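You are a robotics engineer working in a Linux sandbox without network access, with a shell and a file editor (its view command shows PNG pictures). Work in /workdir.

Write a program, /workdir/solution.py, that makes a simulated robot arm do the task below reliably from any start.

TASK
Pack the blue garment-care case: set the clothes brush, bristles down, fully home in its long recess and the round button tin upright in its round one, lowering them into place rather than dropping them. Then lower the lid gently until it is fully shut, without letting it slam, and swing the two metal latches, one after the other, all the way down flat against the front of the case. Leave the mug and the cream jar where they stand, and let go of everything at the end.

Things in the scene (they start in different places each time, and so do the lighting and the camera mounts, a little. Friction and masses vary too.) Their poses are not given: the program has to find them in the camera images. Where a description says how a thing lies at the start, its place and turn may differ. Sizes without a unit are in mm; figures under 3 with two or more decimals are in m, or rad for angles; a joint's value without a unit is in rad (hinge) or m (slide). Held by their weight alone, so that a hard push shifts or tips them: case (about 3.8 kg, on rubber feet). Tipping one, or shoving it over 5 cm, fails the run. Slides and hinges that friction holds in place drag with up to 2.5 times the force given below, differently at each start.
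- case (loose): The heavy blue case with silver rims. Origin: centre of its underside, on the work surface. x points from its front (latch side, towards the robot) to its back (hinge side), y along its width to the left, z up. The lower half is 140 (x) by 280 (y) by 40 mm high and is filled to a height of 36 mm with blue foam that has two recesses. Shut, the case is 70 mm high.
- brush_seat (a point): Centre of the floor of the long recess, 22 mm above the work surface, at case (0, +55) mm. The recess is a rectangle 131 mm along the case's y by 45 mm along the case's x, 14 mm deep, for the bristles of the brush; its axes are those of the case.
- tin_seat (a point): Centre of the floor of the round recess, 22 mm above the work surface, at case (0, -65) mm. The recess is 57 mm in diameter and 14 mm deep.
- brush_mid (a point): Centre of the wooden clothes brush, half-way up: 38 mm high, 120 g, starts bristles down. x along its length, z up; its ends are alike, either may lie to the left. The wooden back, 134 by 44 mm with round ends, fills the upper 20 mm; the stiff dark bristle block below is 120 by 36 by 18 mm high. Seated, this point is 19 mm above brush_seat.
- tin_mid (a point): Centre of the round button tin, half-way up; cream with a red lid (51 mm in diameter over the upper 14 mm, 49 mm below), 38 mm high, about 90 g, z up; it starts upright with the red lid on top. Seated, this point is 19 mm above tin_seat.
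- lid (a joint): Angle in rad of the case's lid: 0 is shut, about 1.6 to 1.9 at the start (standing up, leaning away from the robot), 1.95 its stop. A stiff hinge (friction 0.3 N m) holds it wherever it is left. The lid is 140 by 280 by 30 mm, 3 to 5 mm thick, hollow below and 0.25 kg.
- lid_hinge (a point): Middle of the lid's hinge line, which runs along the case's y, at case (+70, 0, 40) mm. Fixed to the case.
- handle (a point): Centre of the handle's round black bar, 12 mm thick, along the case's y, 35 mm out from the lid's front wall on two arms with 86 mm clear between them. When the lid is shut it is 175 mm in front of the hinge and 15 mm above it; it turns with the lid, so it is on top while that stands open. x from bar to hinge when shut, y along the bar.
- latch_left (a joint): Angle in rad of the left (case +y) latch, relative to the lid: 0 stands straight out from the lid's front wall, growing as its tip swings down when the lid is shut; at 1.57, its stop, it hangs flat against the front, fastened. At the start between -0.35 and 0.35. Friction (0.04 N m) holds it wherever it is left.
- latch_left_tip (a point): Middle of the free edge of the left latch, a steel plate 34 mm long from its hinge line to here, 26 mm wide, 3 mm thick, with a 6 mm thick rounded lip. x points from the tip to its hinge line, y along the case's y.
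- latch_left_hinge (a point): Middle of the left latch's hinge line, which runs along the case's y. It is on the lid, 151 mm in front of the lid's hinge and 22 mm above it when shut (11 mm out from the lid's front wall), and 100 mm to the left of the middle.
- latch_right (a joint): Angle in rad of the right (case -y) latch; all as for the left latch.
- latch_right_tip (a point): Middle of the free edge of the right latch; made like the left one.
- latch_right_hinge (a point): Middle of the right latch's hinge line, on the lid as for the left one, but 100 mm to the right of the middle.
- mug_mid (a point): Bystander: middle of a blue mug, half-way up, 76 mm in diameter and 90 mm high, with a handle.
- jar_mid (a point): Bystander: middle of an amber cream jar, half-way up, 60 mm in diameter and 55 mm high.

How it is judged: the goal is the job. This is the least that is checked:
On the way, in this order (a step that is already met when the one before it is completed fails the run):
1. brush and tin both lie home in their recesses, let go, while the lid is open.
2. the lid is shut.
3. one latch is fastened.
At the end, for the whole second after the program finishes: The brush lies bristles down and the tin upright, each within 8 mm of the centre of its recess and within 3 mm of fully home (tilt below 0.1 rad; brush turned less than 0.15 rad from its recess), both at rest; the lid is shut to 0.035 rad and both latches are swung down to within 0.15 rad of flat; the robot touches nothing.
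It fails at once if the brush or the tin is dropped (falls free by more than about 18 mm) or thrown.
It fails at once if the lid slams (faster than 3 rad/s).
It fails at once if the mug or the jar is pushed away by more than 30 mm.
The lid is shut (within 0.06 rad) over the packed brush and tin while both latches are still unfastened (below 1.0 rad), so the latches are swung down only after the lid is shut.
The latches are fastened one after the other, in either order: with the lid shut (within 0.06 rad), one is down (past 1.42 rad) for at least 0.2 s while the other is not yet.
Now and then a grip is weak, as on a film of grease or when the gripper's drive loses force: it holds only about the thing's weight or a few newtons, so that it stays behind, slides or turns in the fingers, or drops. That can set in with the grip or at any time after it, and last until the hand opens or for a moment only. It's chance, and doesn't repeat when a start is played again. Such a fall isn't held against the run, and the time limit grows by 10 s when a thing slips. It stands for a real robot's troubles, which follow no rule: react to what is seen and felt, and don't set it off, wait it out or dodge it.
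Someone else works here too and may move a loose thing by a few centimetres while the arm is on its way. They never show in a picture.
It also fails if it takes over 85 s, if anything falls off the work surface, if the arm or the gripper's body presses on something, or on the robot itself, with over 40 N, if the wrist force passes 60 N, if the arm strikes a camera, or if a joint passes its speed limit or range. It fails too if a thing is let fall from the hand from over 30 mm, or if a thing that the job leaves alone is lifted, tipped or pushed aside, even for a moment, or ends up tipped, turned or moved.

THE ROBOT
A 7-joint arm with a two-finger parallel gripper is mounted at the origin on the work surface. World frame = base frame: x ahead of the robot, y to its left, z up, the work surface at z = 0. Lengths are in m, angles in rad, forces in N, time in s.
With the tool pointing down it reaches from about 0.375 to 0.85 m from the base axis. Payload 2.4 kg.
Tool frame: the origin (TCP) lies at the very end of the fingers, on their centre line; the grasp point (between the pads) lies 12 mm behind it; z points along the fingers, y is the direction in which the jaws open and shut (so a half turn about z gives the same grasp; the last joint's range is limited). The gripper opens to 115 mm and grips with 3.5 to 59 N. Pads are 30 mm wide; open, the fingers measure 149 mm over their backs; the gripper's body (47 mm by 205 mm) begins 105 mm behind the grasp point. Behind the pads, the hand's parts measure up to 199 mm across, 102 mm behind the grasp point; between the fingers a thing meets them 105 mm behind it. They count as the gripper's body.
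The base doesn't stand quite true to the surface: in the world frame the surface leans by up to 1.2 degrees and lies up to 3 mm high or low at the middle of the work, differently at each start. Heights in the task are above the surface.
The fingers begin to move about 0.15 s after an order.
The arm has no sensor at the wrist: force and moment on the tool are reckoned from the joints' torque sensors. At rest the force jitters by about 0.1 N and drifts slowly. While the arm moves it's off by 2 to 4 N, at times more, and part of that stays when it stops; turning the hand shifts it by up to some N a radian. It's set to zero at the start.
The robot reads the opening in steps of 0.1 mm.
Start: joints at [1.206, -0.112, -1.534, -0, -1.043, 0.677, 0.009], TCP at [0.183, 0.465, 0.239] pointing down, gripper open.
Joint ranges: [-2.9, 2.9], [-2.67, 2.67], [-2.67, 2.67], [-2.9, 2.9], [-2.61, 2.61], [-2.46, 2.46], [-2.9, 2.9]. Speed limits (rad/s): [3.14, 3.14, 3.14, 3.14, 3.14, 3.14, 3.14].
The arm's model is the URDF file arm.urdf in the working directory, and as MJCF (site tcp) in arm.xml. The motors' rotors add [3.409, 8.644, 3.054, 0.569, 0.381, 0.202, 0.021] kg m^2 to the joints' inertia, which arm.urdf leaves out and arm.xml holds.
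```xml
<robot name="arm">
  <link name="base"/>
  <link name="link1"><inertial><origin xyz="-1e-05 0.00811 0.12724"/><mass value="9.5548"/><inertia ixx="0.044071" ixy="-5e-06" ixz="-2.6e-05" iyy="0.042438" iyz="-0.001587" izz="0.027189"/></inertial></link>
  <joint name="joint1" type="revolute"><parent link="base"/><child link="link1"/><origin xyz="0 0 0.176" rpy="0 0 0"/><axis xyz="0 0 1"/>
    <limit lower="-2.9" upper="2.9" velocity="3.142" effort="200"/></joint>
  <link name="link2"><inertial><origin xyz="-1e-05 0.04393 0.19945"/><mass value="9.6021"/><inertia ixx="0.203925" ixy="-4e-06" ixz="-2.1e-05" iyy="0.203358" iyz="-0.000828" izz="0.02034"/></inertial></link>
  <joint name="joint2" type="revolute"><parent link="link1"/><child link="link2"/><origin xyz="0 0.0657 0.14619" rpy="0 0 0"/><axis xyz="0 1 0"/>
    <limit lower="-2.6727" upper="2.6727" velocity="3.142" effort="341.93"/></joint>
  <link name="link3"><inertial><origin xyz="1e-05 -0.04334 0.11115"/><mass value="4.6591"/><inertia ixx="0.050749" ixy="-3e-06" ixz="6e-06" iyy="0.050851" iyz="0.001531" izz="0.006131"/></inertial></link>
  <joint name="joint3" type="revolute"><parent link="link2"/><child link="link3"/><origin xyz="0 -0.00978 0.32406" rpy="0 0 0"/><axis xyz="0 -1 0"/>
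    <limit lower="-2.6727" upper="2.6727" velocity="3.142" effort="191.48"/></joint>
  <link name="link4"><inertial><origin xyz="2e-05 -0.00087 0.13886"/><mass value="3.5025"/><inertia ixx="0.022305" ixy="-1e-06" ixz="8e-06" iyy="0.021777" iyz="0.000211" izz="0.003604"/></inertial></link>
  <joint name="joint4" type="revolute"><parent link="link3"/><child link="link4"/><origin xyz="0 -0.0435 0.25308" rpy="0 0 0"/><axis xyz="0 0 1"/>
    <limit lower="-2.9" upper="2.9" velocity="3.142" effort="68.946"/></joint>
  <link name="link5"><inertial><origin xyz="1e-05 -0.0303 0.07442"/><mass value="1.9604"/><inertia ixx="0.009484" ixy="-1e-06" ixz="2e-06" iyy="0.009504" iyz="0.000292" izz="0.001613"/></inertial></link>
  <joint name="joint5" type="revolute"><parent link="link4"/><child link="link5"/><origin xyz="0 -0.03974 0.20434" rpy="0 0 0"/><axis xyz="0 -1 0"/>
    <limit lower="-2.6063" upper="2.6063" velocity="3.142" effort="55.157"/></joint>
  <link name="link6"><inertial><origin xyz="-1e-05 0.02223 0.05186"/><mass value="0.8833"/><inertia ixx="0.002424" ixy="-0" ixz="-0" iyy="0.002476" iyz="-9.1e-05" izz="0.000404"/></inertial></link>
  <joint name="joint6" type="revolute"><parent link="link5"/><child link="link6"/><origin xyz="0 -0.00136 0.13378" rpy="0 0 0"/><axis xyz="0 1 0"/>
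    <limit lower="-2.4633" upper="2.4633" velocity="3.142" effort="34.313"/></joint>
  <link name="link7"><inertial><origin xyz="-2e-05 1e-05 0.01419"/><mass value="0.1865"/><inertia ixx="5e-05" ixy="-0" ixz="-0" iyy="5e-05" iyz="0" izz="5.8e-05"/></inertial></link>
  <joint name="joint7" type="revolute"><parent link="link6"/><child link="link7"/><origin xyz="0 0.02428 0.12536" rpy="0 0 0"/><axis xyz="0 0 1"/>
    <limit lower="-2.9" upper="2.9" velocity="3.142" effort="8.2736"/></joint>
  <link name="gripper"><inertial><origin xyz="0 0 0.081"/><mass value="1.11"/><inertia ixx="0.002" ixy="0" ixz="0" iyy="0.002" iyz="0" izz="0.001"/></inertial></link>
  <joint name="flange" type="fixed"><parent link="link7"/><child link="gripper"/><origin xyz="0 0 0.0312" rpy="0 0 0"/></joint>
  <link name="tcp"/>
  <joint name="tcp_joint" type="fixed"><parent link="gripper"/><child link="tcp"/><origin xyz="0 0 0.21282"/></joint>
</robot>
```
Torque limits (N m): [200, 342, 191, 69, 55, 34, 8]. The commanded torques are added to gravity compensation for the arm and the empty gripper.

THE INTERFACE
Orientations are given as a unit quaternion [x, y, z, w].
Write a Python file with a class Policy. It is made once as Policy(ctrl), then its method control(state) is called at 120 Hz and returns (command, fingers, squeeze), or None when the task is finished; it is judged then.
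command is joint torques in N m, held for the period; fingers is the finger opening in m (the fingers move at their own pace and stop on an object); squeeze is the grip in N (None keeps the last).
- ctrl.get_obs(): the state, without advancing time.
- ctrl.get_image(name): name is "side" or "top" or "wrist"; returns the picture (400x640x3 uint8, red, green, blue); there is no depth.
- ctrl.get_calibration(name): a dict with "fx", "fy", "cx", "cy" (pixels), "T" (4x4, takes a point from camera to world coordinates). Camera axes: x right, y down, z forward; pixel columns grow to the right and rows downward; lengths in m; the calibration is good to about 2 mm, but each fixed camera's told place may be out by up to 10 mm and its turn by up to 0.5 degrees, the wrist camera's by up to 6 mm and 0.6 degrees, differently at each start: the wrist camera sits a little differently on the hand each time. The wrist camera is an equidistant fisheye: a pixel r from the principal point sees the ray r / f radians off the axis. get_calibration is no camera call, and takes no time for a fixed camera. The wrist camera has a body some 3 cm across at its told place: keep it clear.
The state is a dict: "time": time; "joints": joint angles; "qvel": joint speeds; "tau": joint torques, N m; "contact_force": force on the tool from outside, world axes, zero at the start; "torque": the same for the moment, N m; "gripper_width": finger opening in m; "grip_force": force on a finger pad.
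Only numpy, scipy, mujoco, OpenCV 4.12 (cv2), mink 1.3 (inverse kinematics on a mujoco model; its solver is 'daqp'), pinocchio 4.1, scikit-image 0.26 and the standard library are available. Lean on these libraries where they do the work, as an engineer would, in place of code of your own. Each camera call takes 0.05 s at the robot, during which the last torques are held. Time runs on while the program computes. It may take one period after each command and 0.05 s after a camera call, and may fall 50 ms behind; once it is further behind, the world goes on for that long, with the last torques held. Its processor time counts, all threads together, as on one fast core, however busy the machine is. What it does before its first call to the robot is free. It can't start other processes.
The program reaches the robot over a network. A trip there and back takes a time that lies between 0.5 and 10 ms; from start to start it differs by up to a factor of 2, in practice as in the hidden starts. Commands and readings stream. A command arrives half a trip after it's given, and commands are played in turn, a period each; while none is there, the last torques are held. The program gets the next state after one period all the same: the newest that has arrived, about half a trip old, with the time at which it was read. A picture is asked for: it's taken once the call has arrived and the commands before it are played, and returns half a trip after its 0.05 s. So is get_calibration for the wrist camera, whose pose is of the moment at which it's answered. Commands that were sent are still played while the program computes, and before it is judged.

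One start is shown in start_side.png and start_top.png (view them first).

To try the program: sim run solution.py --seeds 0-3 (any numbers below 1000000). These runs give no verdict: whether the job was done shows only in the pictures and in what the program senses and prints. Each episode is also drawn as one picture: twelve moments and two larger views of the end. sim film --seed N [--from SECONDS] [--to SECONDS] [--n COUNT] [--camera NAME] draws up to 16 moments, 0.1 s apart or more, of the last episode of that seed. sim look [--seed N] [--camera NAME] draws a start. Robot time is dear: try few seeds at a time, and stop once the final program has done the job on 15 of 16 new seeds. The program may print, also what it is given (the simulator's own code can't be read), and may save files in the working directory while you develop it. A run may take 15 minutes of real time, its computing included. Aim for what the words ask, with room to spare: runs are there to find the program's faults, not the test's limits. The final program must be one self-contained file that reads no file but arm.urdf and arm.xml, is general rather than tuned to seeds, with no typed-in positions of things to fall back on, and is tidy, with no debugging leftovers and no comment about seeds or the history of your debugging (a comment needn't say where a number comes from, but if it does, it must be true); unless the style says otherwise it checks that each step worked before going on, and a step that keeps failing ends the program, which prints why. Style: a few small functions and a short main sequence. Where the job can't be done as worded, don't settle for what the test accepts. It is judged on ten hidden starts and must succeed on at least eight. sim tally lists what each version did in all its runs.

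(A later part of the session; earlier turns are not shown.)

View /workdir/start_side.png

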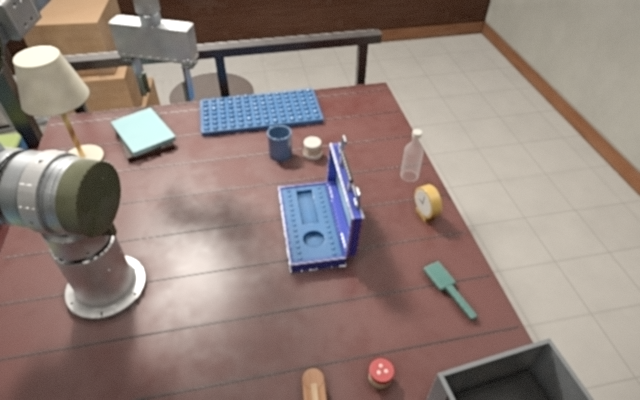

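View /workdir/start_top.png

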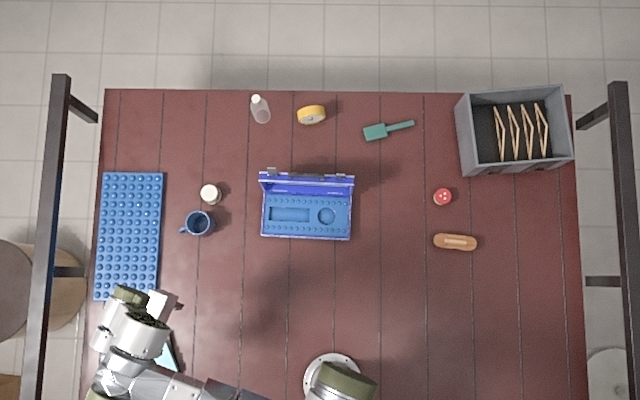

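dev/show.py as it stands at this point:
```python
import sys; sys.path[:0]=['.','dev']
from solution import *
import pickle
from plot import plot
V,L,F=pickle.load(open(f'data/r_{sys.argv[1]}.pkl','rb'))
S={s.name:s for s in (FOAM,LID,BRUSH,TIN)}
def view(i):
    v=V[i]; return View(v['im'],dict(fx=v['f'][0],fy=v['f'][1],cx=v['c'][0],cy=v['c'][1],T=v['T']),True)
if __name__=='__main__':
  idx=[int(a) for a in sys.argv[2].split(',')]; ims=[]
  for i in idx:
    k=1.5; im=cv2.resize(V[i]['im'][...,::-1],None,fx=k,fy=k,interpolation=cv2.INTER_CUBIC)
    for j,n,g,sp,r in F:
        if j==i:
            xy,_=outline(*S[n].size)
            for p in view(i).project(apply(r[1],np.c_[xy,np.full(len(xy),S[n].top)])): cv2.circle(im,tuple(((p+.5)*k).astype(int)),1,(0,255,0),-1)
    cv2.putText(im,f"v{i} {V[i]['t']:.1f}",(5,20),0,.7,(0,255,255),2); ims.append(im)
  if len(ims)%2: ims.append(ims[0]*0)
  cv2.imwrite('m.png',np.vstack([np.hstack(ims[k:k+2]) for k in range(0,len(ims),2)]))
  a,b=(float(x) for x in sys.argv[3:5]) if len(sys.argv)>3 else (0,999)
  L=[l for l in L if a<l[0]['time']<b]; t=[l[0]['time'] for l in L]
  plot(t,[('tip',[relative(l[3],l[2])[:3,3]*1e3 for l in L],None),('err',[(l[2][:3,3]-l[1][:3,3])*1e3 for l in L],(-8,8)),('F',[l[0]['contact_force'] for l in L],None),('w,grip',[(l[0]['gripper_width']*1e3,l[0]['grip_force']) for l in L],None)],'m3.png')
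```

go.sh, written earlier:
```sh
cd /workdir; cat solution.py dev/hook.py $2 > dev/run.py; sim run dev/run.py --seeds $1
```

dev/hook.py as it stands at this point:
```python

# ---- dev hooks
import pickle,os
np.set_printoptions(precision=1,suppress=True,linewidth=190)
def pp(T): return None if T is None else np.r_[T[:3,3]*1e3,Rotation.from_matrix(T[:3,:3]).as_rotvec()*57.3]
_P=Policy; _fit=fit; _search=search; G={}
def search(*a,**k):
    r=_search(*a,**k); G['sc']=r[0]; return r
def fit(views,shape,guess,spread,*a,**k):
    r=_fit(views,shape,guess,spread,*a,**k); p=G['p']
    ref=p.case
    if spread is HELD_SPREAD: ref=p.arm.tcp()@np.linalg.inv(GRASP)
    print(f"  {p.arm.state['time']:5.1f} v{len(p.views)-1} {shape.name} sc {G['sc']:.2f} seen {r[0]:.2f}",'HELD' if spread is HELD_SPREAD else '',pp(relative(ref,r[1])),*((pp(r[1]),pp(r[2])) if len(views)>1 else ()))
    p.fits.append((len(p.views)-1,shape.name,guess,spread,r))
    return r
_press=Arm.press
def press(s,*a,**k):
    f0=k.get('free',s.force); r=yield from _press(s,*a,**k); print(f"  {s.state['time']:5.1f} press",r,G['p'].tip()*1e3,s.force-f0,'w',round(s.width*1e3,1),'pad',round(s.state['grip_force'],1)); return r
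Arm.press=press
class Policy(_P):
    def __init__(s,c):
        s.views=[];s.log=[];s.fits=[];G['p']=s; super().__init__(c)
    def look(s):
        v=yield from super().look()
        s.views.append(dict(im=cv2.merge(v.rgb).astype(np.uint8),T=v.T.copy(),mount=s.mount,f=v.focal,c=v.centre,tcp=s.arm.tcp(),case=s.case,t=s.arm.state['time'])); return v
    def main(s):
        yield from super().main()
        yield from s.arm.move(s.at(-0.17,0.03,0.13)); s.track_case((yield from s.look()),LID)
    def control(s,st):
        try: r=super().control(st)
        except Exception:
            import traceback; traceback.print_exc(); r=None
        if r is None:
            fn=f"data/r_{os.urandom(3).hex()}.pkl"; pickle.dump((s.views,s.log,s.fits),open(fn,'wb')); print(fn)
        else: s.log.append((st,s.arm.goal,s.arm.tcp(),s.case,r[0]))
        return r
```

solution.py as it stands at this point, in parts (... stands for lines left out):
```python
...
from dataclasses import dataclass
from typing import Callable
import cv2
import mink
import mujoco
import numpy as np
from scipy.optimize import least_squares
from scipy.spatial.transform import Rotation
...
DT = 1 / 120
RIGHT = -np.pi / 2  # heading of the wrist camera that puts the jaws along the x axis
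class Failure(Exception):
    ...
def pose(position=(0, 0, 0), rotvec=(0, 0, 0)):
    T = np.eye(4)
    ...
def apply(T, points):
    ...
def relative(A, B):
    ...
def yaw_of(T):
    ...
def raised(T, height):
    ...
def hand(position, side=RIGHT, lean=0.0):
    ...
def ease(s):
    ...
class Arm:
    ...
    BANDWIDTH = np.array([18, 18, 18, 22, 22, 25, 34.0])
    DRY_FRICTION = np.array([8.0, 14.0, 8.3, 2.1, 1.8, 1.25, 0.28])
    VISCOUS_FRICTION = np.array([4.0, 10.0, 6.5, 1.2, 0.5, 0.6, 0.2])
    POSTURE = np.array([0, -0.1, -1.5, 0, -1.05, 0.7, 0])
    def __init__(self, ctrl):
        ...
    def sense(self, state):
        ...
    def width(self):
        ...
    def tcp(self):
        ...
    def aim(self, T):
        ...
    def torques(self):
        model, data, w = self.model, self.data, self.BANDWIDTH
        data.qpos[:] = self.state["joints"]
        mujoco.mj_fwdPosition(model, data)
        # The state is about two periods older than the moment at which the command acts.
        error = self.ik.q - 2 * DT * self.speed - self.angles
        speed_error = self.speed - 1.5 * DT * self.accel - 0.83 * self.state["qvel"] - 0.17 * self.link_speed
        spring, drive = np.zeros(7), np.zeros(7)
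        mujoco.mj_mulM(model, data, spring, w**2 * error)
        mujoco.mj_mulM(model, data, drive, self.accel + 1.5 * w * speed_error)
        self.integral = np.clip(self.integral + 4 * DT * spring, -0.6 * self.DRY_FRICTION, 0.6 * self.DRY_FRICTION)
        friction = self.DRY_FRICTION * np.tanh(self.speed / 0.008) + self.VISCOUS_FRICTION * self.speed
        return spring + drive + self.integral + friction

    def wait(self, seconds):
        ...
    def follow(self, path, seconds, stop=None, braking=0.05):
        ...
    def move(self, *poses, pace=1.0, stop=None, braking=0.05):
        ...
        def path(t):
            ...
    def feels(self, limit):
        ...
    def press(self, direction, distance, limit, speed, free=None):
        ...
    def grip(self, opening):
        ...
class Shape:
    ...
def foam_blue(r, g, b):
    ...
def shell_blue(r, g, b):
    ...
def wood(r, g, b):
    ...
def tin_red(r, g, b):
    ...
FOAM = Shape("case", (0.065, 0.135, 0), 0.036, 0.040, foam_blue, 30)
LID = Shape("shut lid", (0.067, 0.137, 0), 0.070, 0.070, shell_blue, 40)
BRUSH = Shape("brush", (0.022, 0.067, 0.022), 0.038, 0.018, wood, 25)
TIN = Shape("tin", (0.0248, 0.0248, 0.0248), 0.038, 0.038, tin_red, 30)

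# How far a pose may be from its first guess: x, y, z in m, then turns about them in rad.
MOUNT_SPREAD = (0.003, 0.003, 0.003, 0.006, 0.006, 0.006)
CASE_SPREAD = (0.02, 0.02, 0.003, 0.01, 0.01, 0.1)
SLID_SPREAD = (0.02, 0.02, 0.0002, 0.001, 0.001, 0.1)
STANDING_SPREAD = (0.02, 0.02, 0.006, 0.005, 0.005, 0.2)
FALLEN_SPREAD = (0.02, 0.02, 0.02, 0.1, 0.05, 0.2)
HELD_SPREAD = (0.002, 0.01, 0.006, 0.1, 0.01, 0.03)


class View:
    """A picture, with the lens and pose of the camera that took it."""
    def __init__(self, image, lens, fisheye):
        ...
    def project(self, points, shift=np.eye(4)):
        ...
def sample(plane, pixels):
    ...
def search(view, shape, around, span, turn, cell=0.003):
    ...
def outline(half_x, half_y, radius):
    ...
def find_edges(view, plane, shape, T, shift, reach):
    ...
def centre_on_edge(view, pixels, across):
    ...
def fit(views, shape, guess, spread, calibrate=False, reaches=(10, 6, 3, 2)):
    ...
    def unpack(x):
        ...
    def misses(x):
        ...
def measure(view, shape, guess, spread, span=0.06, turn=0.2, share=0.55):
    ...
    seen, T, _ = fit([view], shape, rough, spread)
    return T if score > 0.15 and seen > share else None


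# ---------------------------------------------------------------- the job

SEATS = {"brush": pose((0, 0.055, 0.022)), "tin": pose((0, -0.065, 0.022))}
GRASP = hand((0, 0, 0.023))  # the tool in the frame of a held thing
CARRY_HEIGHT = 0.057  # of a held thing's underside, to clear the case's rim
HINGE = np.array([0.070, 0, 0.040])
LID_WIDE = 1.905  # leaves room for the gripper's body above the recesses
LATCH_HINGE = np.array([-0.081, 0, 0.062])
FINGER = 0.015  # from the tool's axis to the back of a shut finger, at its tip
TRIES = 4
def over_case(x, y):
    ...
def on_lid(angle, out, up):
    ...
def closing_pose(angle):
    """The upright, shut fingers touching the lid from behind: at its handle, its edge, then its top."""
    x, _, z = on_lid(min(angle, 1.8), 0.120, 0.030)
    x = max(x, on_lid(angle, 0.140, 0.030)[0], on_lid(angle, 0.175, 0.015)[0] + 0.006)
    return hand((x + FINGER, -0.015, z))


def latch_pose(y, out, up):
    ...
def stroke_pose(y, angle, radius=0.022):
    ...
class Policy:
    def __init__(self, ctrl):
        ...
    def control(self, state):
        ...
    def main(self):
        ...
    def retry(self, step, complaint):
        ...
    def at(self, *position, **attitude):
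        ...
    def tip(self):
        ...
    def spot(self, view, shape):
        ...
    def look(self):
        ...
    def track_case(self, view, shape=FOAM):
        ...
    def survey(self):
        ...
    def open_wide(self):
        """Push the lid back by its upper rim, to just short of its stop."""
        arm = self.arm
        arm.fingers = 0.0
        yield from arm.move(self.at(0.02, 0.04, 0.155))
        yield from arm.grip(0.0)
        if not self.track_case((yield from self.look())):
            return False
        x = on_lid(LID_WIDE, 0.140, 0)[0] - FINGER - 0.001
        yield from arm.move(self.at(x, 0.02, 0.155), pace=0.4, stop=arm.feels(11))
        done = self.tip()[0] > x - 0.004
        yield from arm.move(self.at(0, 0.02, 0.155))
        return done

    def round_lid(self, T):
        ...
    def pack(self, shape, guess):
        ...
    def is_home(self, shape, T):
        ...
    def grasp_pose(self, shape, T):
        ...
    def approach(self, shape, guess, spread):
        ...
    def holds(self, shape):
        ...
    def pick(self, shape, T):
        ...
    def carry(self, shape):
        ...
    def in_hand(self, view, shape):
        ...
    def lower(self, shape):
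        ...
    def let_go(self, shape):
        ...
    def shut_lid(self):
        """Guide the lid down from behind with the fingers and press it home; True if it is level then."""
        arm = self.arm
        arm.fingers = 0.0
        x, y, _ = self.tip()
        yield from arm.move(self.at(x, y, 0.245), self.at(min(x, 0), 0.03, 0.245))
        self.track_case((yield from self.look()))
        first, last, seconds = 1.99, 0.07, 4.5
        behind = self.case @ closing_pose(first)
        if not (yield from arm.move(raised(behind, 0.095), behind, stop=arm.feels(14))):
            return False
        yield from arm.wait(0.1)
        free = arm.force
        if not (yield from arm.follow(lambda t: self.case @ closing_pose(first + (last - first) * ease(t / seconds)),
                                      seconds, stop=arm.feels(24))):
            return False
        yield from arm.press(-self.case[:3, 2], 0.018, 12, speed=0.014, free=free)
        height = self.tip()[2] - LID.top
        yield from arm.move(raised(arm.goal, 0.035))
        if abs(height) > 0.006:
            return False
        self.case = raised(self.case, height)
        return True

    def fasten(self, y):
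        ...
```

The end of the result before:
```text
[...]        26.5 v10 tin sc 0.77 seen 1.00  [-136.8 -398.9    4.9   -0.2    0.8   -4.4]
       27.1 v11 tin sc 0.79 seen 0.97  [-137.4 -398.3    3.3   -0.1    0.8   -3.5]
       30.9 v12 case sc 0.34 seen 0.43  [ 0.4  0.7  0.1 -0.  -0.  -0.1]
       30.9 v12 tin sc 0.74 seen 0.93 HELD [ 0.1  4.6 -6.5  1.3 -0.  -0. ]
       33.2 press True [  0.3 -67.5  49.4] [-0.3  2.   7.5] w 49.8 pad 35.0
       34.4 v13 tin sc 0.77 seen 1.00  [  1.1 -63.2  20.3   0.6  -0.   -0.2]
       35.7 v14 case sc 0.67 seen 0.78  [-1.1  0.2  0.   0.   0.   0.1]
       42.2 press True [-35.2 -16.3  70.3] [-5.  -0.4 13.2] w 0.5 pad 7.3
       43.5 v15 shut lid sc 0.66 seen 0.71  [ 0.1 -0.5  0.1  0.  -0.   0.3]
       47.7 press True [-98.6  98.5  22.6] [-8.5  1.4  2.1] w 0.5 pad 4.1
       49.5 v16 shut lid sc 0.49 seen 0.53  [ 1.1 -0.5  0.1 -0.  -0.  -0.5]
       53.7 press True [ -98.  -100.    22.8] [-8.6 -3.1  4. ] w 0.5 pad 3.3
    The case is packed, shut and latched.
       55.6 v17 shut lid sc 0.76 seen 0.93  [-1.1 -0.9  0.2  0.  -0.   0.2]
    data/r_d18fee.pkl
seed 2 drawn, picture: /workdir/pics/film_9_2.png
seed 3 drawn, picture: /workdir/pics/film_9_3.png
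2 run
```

```bash
cd /workdir; python dev/show.py d18fee 3,5,12,13,15,17 5 16; cp m3.png m2.png;  python dev/show.py d18fee 3,5,12,13,15,17 35 50
```

View /workdir/m.png

View /workdir/m2.png

View /workdir/m3.png

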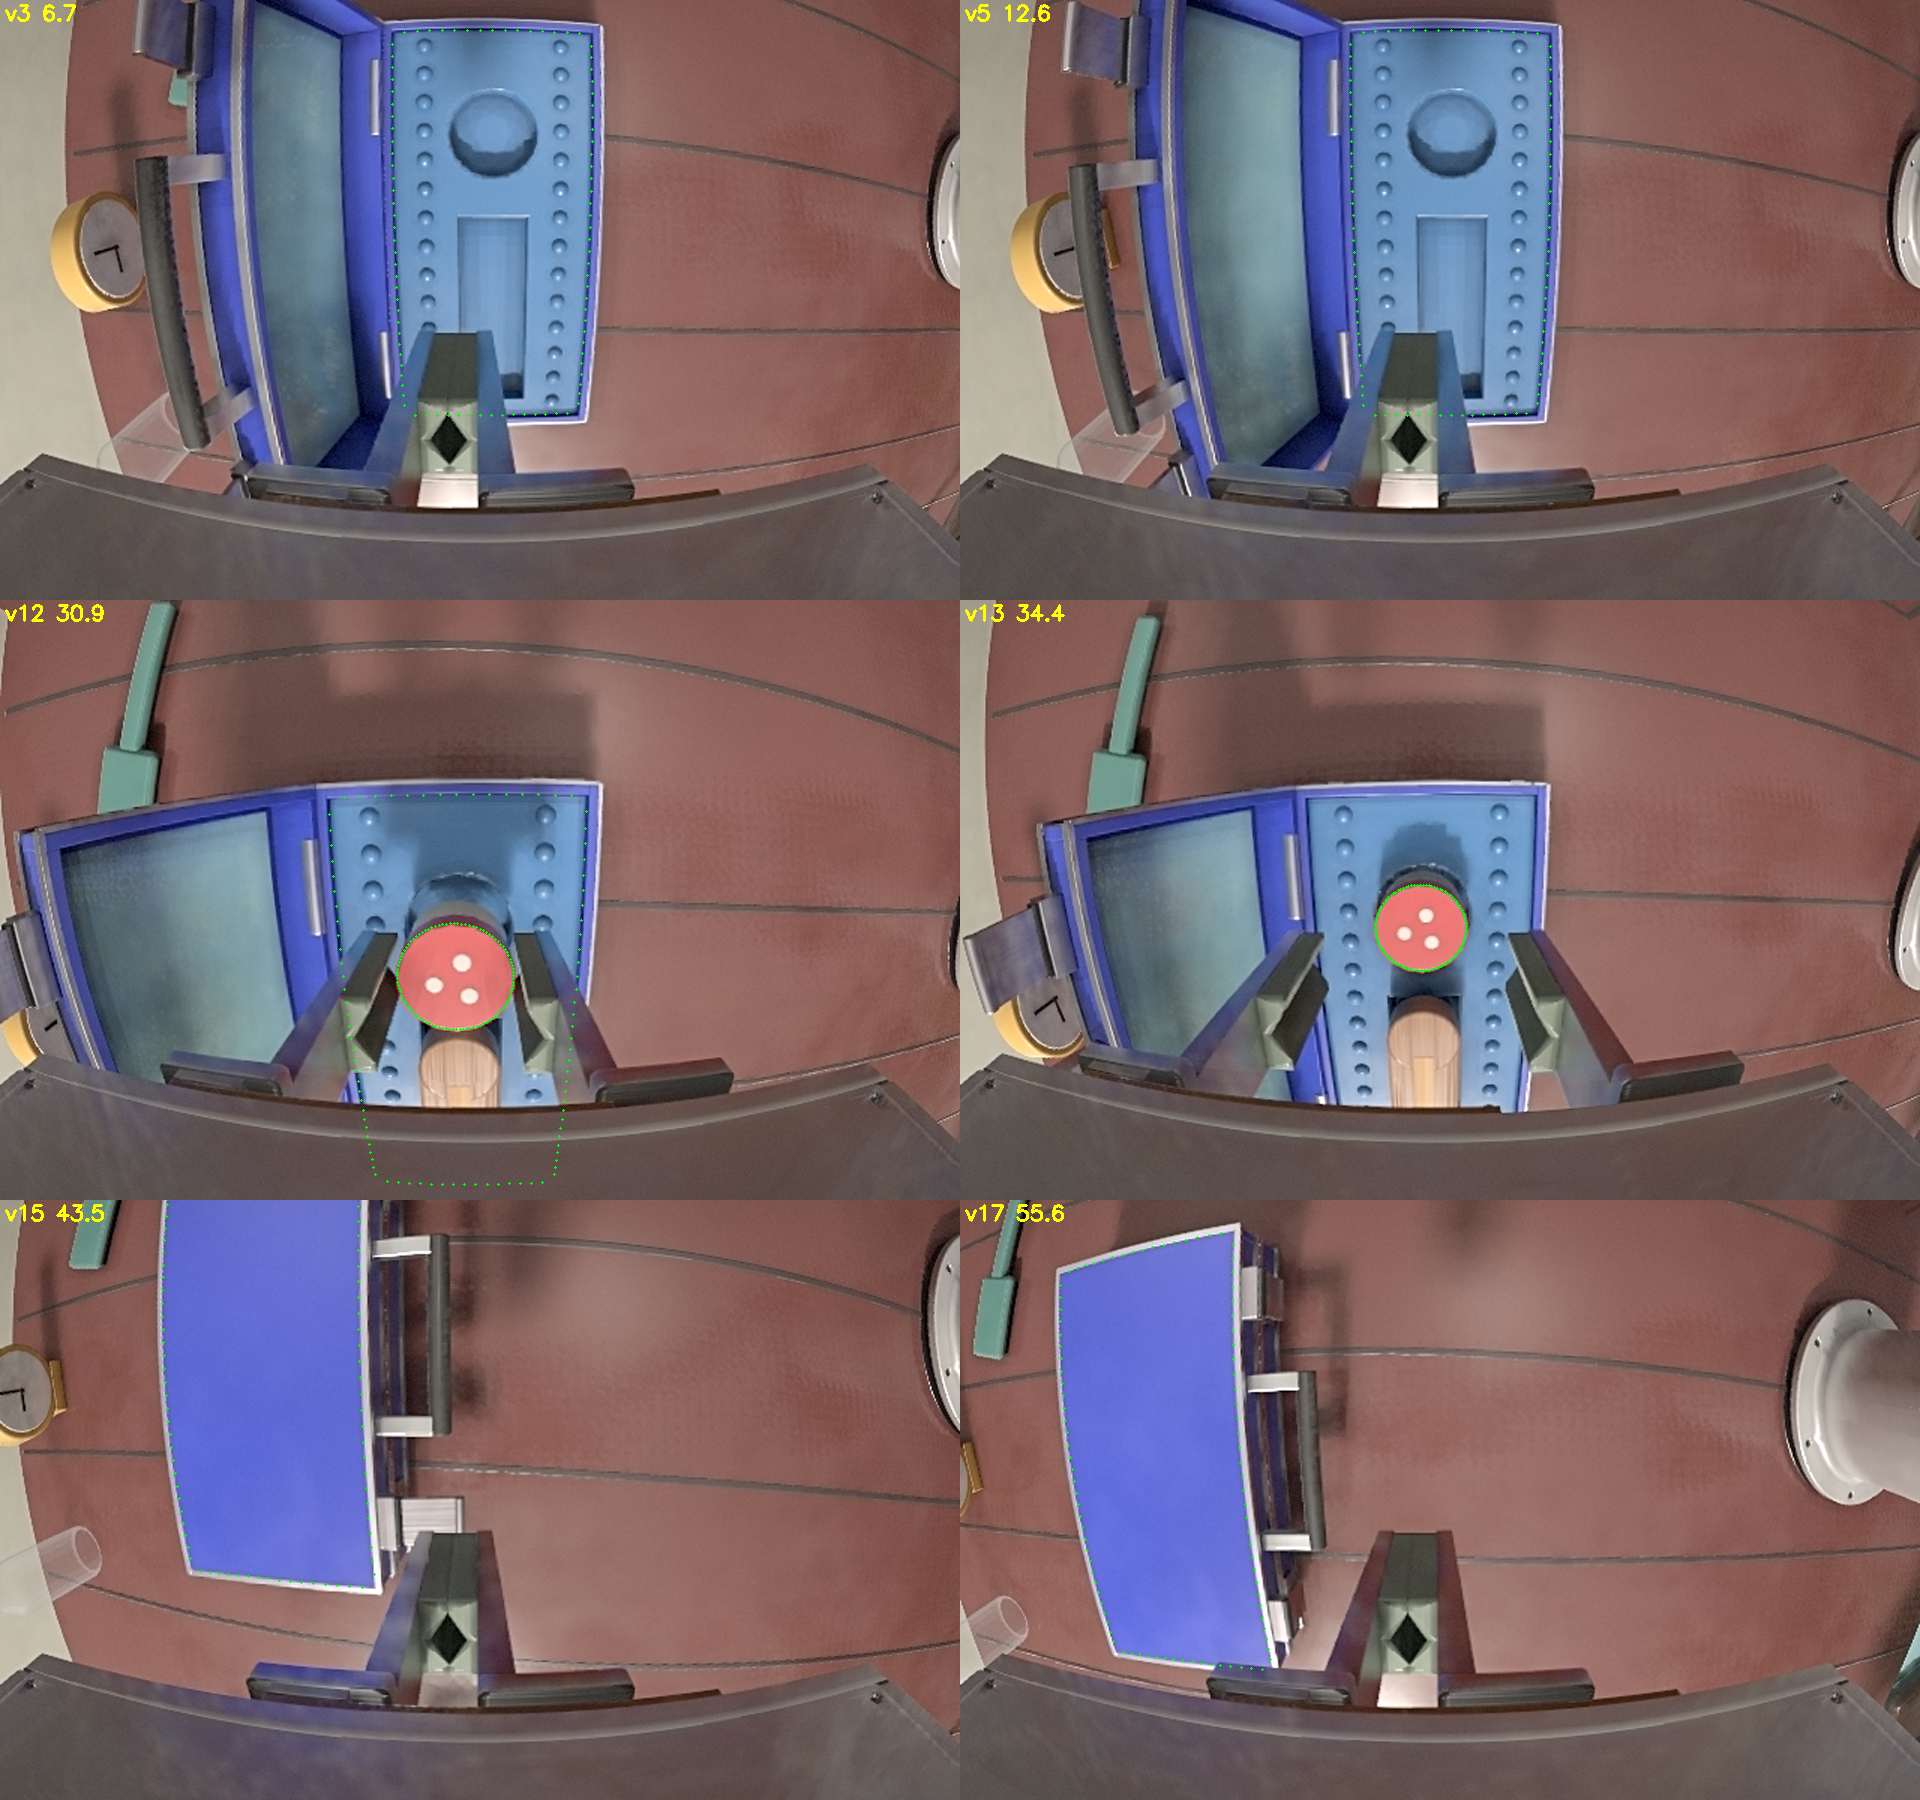

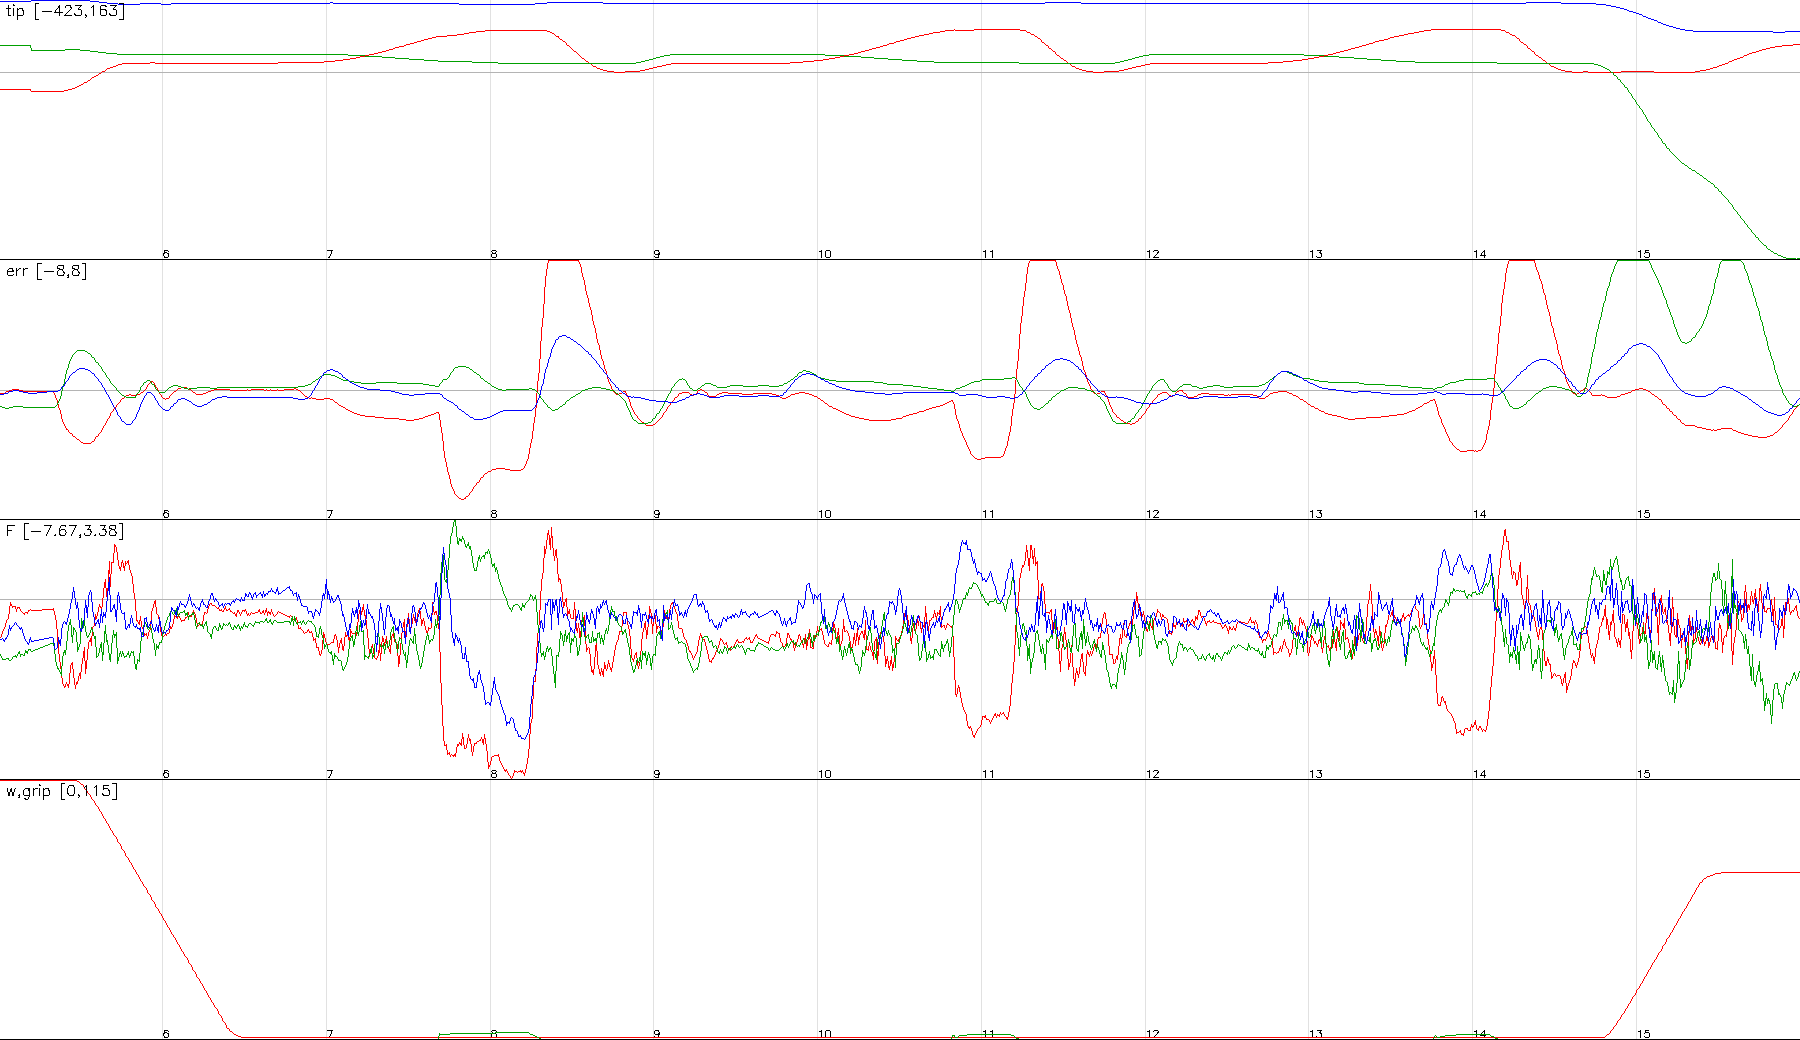

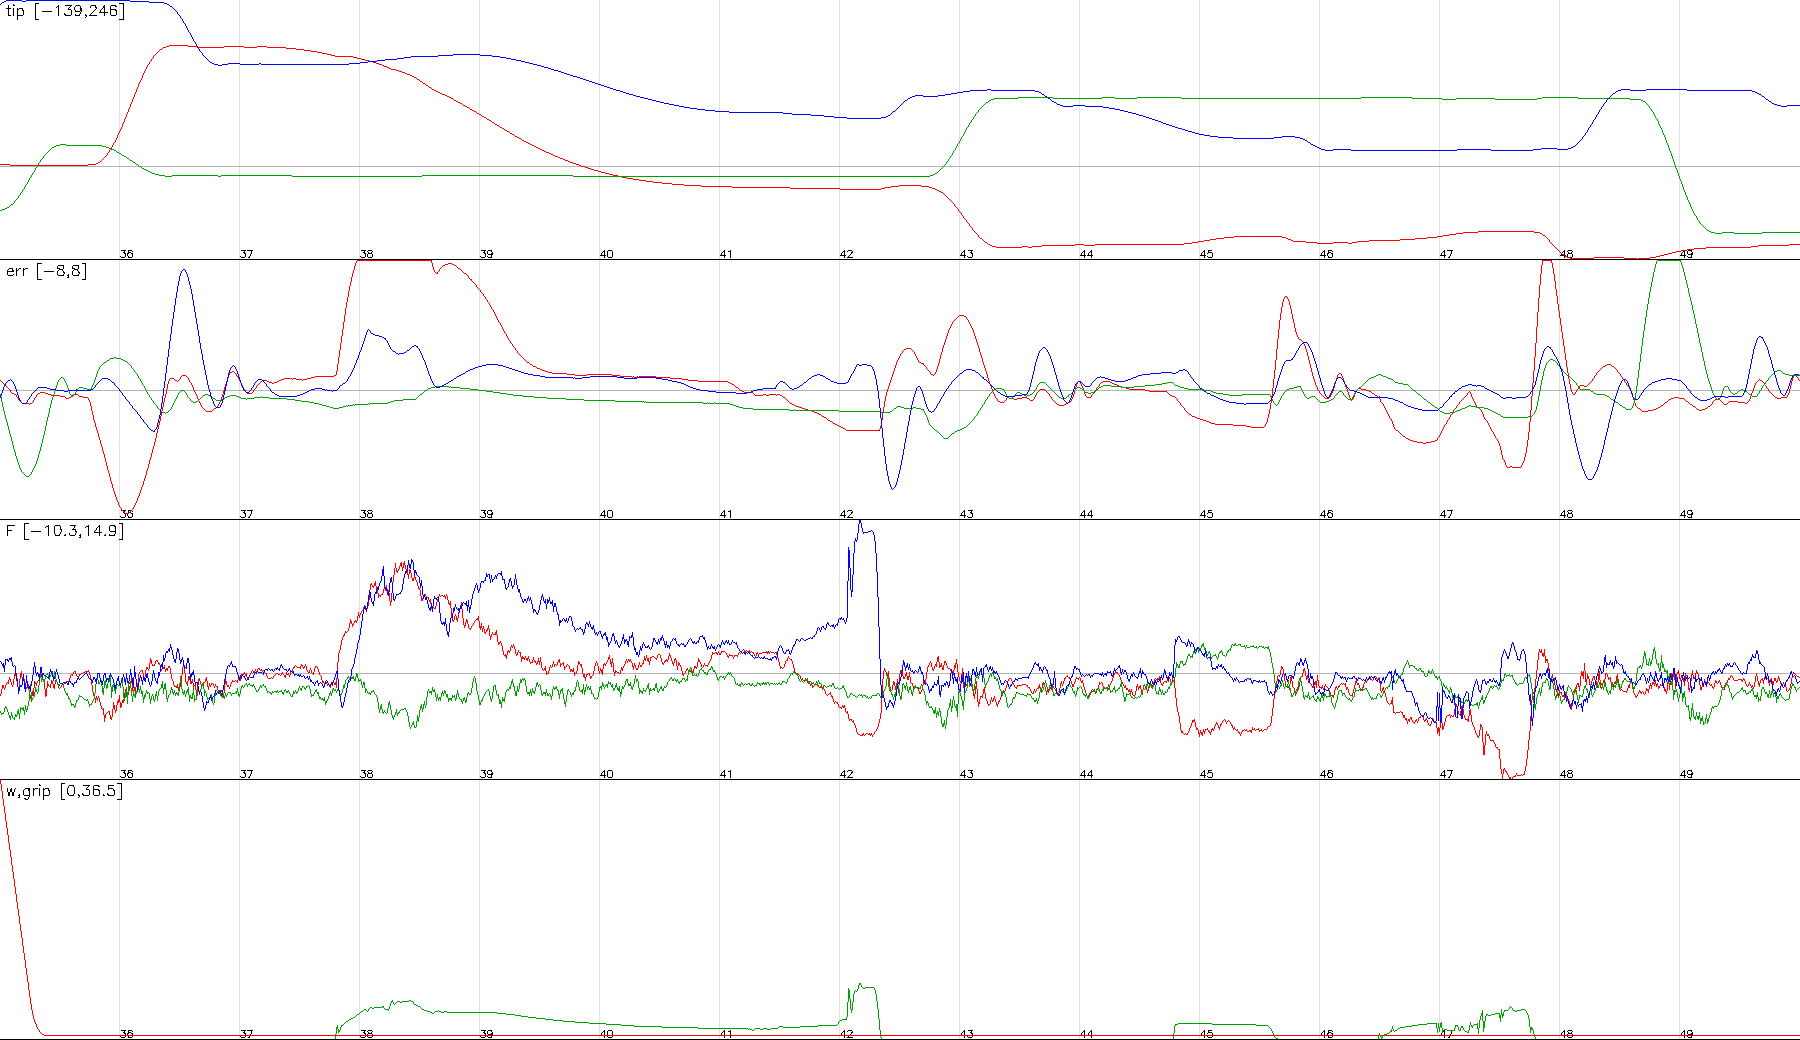

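```bash
cd /workdir; python - <<'E'
s=open('solution.py').read()
def rep(a,b):
    global s
    assert s.count(a)==1,a
    s=s.replace(a,b)
rep("""        yield from arm.move(self.at(x, 0.02, 0.155), pace=0.4, stop=arm.feels(11))
        done = self.tip()[0] > x - 0.004
""","""        blocked = arm.feels(13)
        if (yield from arm.move(self.at(x, 0.02, 0.155), pace=0.35, stop=blocked)):
            # The wrist gives under the load, so creep on until the fingers are really there.
            yield from arm.follow(lambda t: self.at(x + 0.012 * t, 0.02, 0.155), 1.0,
                                  stop=lambda: blocked() or self.tip()[0] > x - 0.001)
        done = self.tip()[0] > x - 0.004
""")
rep("        self.integral = np.clip(self.integral + 4 * DT * spring, -0.6 * self.DRY_FRICTION, 0.6 * self.DRY_FRICTION)","        self.integral = np.clip(self.integral + 4 * DT * spring, -self.MAX_INTEGRAL, self.MAX_INTEGRAL)")
rep("    POSTURE =","    MAX_INTEGRAL = np.array([6.0, 9.0, 7.0, 2.5, 3.0, 2.5, 0.3])\n    POSTURE =")
rep("    x, _, z = on_lid(min(angle, 1.8), 0.120, 0.030)\n","    x, _, z = on_lid(min(angle, 1.85), 0.127 - 0.007 * angle, 0.030)\n")
rep("1.99, 0.07, 4.5","1.99, 0.07, 5.2")
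rep("raised(behind, 0.095)","raised(behind, 0.105)")
rep("GRASP = hand((0, 0, 0.023))","GRASP = hand((0, 0, 0.022))")
rep("STANDING_SPREAD = (0.02, 0.02, 0.006,","STANDING_SPREAD = (0.02, 0.02, 0.004,")
open('solution.py','w').write(s)
h=open('dev/hook.py').read()
h=h.replace("    def control(s,st):","""    def shut_lid(s):
        n=len(s.log); r=yield from super().shut_lid(); L=s.log[n:]
        k=[i for i in range(2,len(L)) if L[i][0]['grip_force']>0.2 and L[i][0]['gripper_width']<.005]
        if k: print('   lid: max tip speed/0.115',round(max(np.linalg.norm(L[i][2][:3,3]-L[i-2][2][:3,3])/(L[i][0]['time']-L[i-2][0]['time']+1e-9) for i in k)/.115,2),'max lag',round(max(np.linalg.norm(L[i][2][:3,3]-L[i][1][:3,3]) for i in k)*1e3),'maxF',np.abs([L[i][0]['contact_force'] for i in k]).max(0))
        return r
    def carry(s,shape):
        n=len(s.log); r=yield from super().carry(shape); g=min(l[0]['grip_force'] for l in s.log[n:])
        if g<30 or not r: print('   CARRY',r,'min grip',round(g,1),'tip',s.tip()*1e3)
        return r
    def control(s,st):""")
open('dev/hook.py','w').write(h)
E
bash dev/go.sh 3-6
```

```text
seed 3: ran (52.27 s, 0.36 s of it while the program computed)
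  peaks (forces smoothed over 0.04 s; joint_speed as a share of its limit): {'wrist_N': 15.26, 'joint_speed': 0.72}; upsets: ['brush was moved 25 mm at 9.7 s']
  printed:
        5.2 v2 case sc 0.68 seen 0.92  [ 4.3 10.2 -2.6  0.3 -0.8 -1.4] [553.6  70.4  -2.6   0.4  -0.8   2.2] [-0.3 -2.3  2.5  0.1  0.2  0.3]
        6.7 v3 case sc 0.66 seen 0.87  [-0.6 -0.2  0.   0.   0.  -0. ]
       10.6 v4 brush sc 0.66 seen 0.97  [  51.  -392.4   -0.2   -0.6    0.8  -14.5]
       11.3 v5 brush sc 0.68 seen 1.00  [  51.3 -392.9    0.9   -0.6    0.8  -14.3]
       15.4 v6 case sc 0.43 seen 0.56  [ 0.3 -0.6  0.1 -0.  -0.   0.1]
       15.4 v6 brush sc 0.90 seen 0.97 HELD [ 0.  -0.4 -1.7  0.1 -0.  -0.1]
       18.0 press True [ 0.5 55.3 44.6] [0.7 0.7 7.3] w 43.8 pad 35.0
       19.3 v7 brush sc 0.91 seen 1.00  [ 1.7 55.3 21.1  1.6 -1.  -0. ]
       21.0 v8 tin sc 0.77 seen 0.99  [-137.2 -399.1    6.2   -0.3    0.8   -4.4]
       21.6 v9 tin sc 0.78 seen 1.00  [-137.8 -398.9    5.4   -0.1    0.7   -2. ]
       25.4 v10 case sc 0.34 seen 0.43  [ 0.5  0.7  0.1 -0.  -0.  -0.2]
       25.4 v10 tin sc 0.73 seen 0.94 HELD [ 0.1  4.4 -8.2  0.9 -0.  -0. ]
       27.7 press True [  0.3 -68.5  50.4] [-2.3 -0.6  7.7] w 49.7 pad 35.0
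       29.0 v11 tin sc 0.77 seen 1.00  [  1.  -64.2  20.5   0.7   0.1   0. ]
       30.2 v12 case sc 0.67 seen 0.79  [-1.1  0.1  0.   0.  -0.   0.2]
       37.5 press True [-42.3 -15.7  70.4] [-5.9 -0.3 12.9] w 0.5 pad 6.2
       lid: max tip speed/0.115 0.97 max lag 8 maxF [10.6  3.7 14.7]
       38.8 v13 shut lid sc 0.66 seen 0.68  [ 0.3 -0.2  0.1  0.  -0.   0.3]
       42.9 press True [-98.4  99.7  22.6] [-8.4  1.  -0.4] w 0.5 pad 5.9
       44.7 v14 shut lid sc 0.49 seen 0.53  [ 0.9 -0.5  0.1 -0.  -0.  -0.6]
       48.8 press True [ -98.1 -100.2   22.9] [-8.6 -1.2  2.6] w 0.5 pad 3.0
    The case is packed, shut and latched.
       50.7 v15 shut lid sc 0.76 seen 0.90  [-1.1 -1.   0.2  0.  -0.   0.2]
    data/r_cf98eb.pkl
seed 4: ran (51.51 s, 0.33 s of it while the program computed)
  peaks (forces smoothed over 0.04 s; joint_speed as a share of its limit): {'wrist_N': 14.15, 'joint_speed': 0.74}
  printed:
        5.2 v2 case sc 0.70 seen 0.90  [ 6.7 -1.8  1.2 -0.1  0.2  2.2] [561.1  41.7   1.2  -0.1   0.3 -11.9] [ 0.9  0.5 -3.8  0.1 -0.   0.3]
        6.7 v3 case sc 0.65 seen 0.85  [-0.8 -0.1  0.1 -0.  -0.  -0.1]
       10.5 v4 brush sc 0.67 seen 1.00  [ 131.5 -330.6    0.     0.1   -0.3   -1.8]
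       11.1 v5 brush sc 0.68 seen 1.00  [ 130.8 -330.3   -0.2    0.    -0.3   -1.9]
       15.2 v6 case sc 0.41 seen 0.48  [-0.4 -0.1  0.1 -0.  -0.   0.1]
       15.2 v6 brush sc 0.87 seen 0.80 HELD [-0.2  0.8 -1.4 -0.5 -0.   0.2]
       17.9 press True [ 0.4 53.8 44. ] [-0.2  0.9  7.1] w 43.8 pad 35.0
       19.2 v7 brush sc 0.90 seen 1.00  [ 0.7 55.3 21.3  1.3  0.2  0.2]
       20.8 v8 tin sc 0.75 seen 1.00  [ -11.7 -394.     5.1    0.2   -0.3   11.8]
       21.3 v9 tin sc 0.74 seen 1.00  [ -12.3 -393.8    5.2    0.3   -0.4   11.8]
       25.0 v10 case sc 0.31 seen 0.40  [-0.1  1.5  0.1 -0.  -0.  -0. ]
       25.0 v10 tin sc 0.70 seen 0.97 HELD [-0.4  4.  -5.9  0.8 -0.1 -0. ]
       27.2 press True [  0.3 -67.7  48.5] [-1.5  0.6  7.4] w 50.0 pad 35.0
       28.5 v11 tin sc 0.73 seen 1.00  [  0.6 -64.   19.7   0.3   0.1   0.1]
       29.7 v12 case sc 0.69 seen 0.66  [-0.1 -1.5  0.1  0.  -0.  -0. ]
       37.0 press True [-38.8 -15.5  71.8] [-0.9  0.9 13.4] w 0.5 pad 6.7
       lid: max tip speed/0.115 0.81 max lag 7 maxF [11.6  5.4 14.9]
       38.2 v13 shut lid sc 0.67 seen 0.80  [ 1.2  0.8  0.1  0.  -0.   0.1]
       42.2 press True [-98.5  99.4  22.8] [-7.6  3.  -1.5] w 0.5 pad 3.3
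       44.0 v14 shut lid sc 0.46 seen 0.50  [ 1.2  0.  -0.1 -0.   0.  -0.2]
       48.0 press True [-100.3  -99.6   22.6] [-7.7  2.7  1.8] w 0.5 pad 4.1
    The case is packed, shut and latched.
       49.9 v15 shut lid sc 0.79 seen 0.94  [-1.5 -1.   0.2  0.  -0.   0.1]
    data/r_a144e7.pkl
seed 5: ran (52.67 s, 0.33 s of it while the program computed)
  peaks (forces smoothed over 0.04 s; joint_speed as a share of its limit): {'wrist_N': 15.11, 'joint_speed': 0.75}
  printed:
        4.9 v2 case sc 0.68 seen 0.84  [ 4.3 -1.3  0.5  0.8  0.4  0.8] [549.1 153.2   0.5   0.8   0.3  -6.3] [-1.6  3.1 -1.4 -0.   0.  -0.2]
        6.4 v3 case sc 0.65 seen 0.86  [-0.4  0.1  0.   0.   0.  -0. ]
       10.7 v4 brush sc 0.66 seen 1.00  [-127.6 -492.7   -1.    -0.8   -0.5  -13.2]
       11.3 v5 brush sc 0.66 seen 1.00  [-128.3 -492.3   -1.6   -0.8   -0.4  -13.1]
       15.8 v6 case sc 0.41 seen 0.50  [ 0.1 -0.5  0.1 -0.  -0.   0.1]
       15.8 v6 brush sc 0.87 seen 0.85 HELD [ 0.1  0.4 -2.2 -0.6 -0.  -0.2]
       18.4 press True [ 0.1 54.2 45.3] [-0.8 -0.8  7.2] w 43.8 pad 35.0
       19.7 v7 brush sc 0.91 seen 1.00  [ 1.  55.1 22.4  1.5 -0.6 -0.1]
       21.3 v8 tin sc 0.80 seen 1.00  [  56.8 -424.4    4.9   -0.7   -0.3    3.6]
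       21.9 v9 tin sc 0.79 seen 1.00  [  56.3 -424.6    4.3   -0.6   -0.3    6.4]
       25.9 v10 case sc 0.32 seen 0.39  [ 0.2  0.6  0.  -0.  -0.  -0. ]
       25.9 v10 tin sc 0.73 seen 1.00 HELD [-0.1  5.6 -8.8  3.2  0.2  0. ]
       28.2 press True [ -0.1 -68.1  49.9] [-0.8 -1.2  7.1] w 49.8 pad 35.0
       29.5 v11 tin sc 0.77 seen 1.00  [  0.4 -64.5  20.6   0.7   0.7   0. ]
       30.7 v12 case sc 0.69 seen 0.85  [-0.3  0.  -0.1  0.   0.   0. ]
       38.1 press True [-39.1 -15.5  70.4] [-4.6 -0.  13.5] w 0.5 pad 6.9
       lid: max tip speed/0.115 0.87 max lag 7 maxF [10.9  7.3 15.6]
       39.3 v13 shut lid sc 0.67 seen 0.73  [ 0.5 -0.3  0.1  0.  -0.   0.1]
       43.3 press True [-99.3  99.3  22.6] [-8.2  1.4 -2.4] w 0.5 pad 4.1
       45.1 v14 shut lid sc 0.46 seen 0.49  [-0.1 -0.1  0.1 -0.  -0.  -0.4]
       49.2 press True [ -98.4 -100.7   23. ] [-7.8 -0.9  3.1] w 0.5 pad 3.5
    The case is packed, shut and latched.
       51.1 v15 shut lid sc 0.77 seen 0.90  [-0.2 -0.5  0.2  0.  -0.  -0. ]
    data/r_619670.pkl
seed 6: ran (51.68 s, 0.33 s of it while the program computed)
  peaks (forces smoothed over 0.04 s; joint_speed as a share of its limit): {'wrist_N': 43.01, 'joint_speed': 0.72}
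  printed:
        5.0 v2 case sc 0.63 seen 0.92  [ 0.3  4.5  1.5  0.2  1.  -0.2] [525.6  94.5   1.5   0.2   1.   -3.7] [-0.2 -2.5  4.8  0.2 -0.1  0.2]
        6.6 v3 case sc 0.67 seen 0.84  [-0.7 -0.1  0.1  0.   0.  -0. ]
       10.2 v4 brush sc 0.64 seen 1.00  [ -40.5 -316.5   -0.6   -0.2   -1.    -3.9]
       10.8 v5 brush sc 0.67 seen 1.00  [ -41.1 -316.8   -0.7   -0.2   -1.    -3.8]
       14.4 v6 case sc 0.41 seen 0.37  [-0.5 -0.4  0.  -0.  -0.   0. ]
       14.4 v6 brush sc 0.90 seen 0.99 HELD [-0.8 -0.3 -0.2  0.   0.   0. ]
       17.3 press True [ 0.9 55.4 37.6] [-0.2 -0.1  3.6] w 43.9 pad 30.7
       18.6 v7 brush sc 0.92 seen 1.00  [ 0.7 55.3 22.2  0.1  0.6 -0.1]
       20.1 v8 tin sc 0.78 seen 0.97  [  54.7 -388.5    3.9   -0.    -1.     3.6]
       20.7 v9 tin sc 0.80 seen 0.93  [  54.3 -388.     3.7    0.1   -1.     3.6]
       CARRY True min grip 24.5 tip [ -0.5 -65.4  78.7]
       24.7 v10 case sc 0.33 seen 0.31  [ 0.6  0.5  0.1 -0.  -0.  -0.2]
       24.7 v10 tin sc 0.75 seen 1.00 HELD [-0.5  4.8 -6.   2.8 -0.1 -0. ]
       27.1 press True [  0.5 -67.5  46.3] [-1.7 -1.2  5.8] w 50.1 pad 35.0
       28.3 v11 tin sc 0.78 seen 1.00  [  1.  -63.6  21.1   1.8  -0.6  -0. ]
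       29.5 v12 case sc 0.69 seen 0.64  [-0.3  0.   0.   0.   0.   0.2]
       36.9 press True [-39.1 -15.3  71.2] [-4.1 -1.  13.6] w 0.5 pad 7.5
       lid: max tip speed/0.115 0.92 max lag 7 maxF [ 7.7  8.5 16.2]
       38.1 v13 shut lid sc 0.67 seen 0.76  [ 0.6  0.2  0.2  0.  -0.   0.2]
       42.2 press True [-98.2  99.1  22.8] [-8.5 -0.2  3.4] w 0.5 pad 3.6
       44.0 v14 shut lid sc 0.51 seen 0.54  [-0.3 -1.   0.1 -0.  -0.  -0.3]
       48.2 press True [ -97.4 -100.4   22.8] [-8.3  1.5  5.2] w 0.5 pad 4.1
    The case is packed, shut and latched.
       50.1 v15 shut lid sc 0.74 seen 0.95  [-0.  -0.6  0.3  0.  -0.   0.1]
    data/r_c72f90.pkl
seed 3 drawn, picture: /workdir/pics/film_13_3.png
seed 4 drawn, picture: /workdir/pics/film_13_4.png
seed 5 drawn, picture: /workdir/pics/film_13_5.png
seed 6 drawn, picture: /workdir/pics/film_13_6.png
4 run
```

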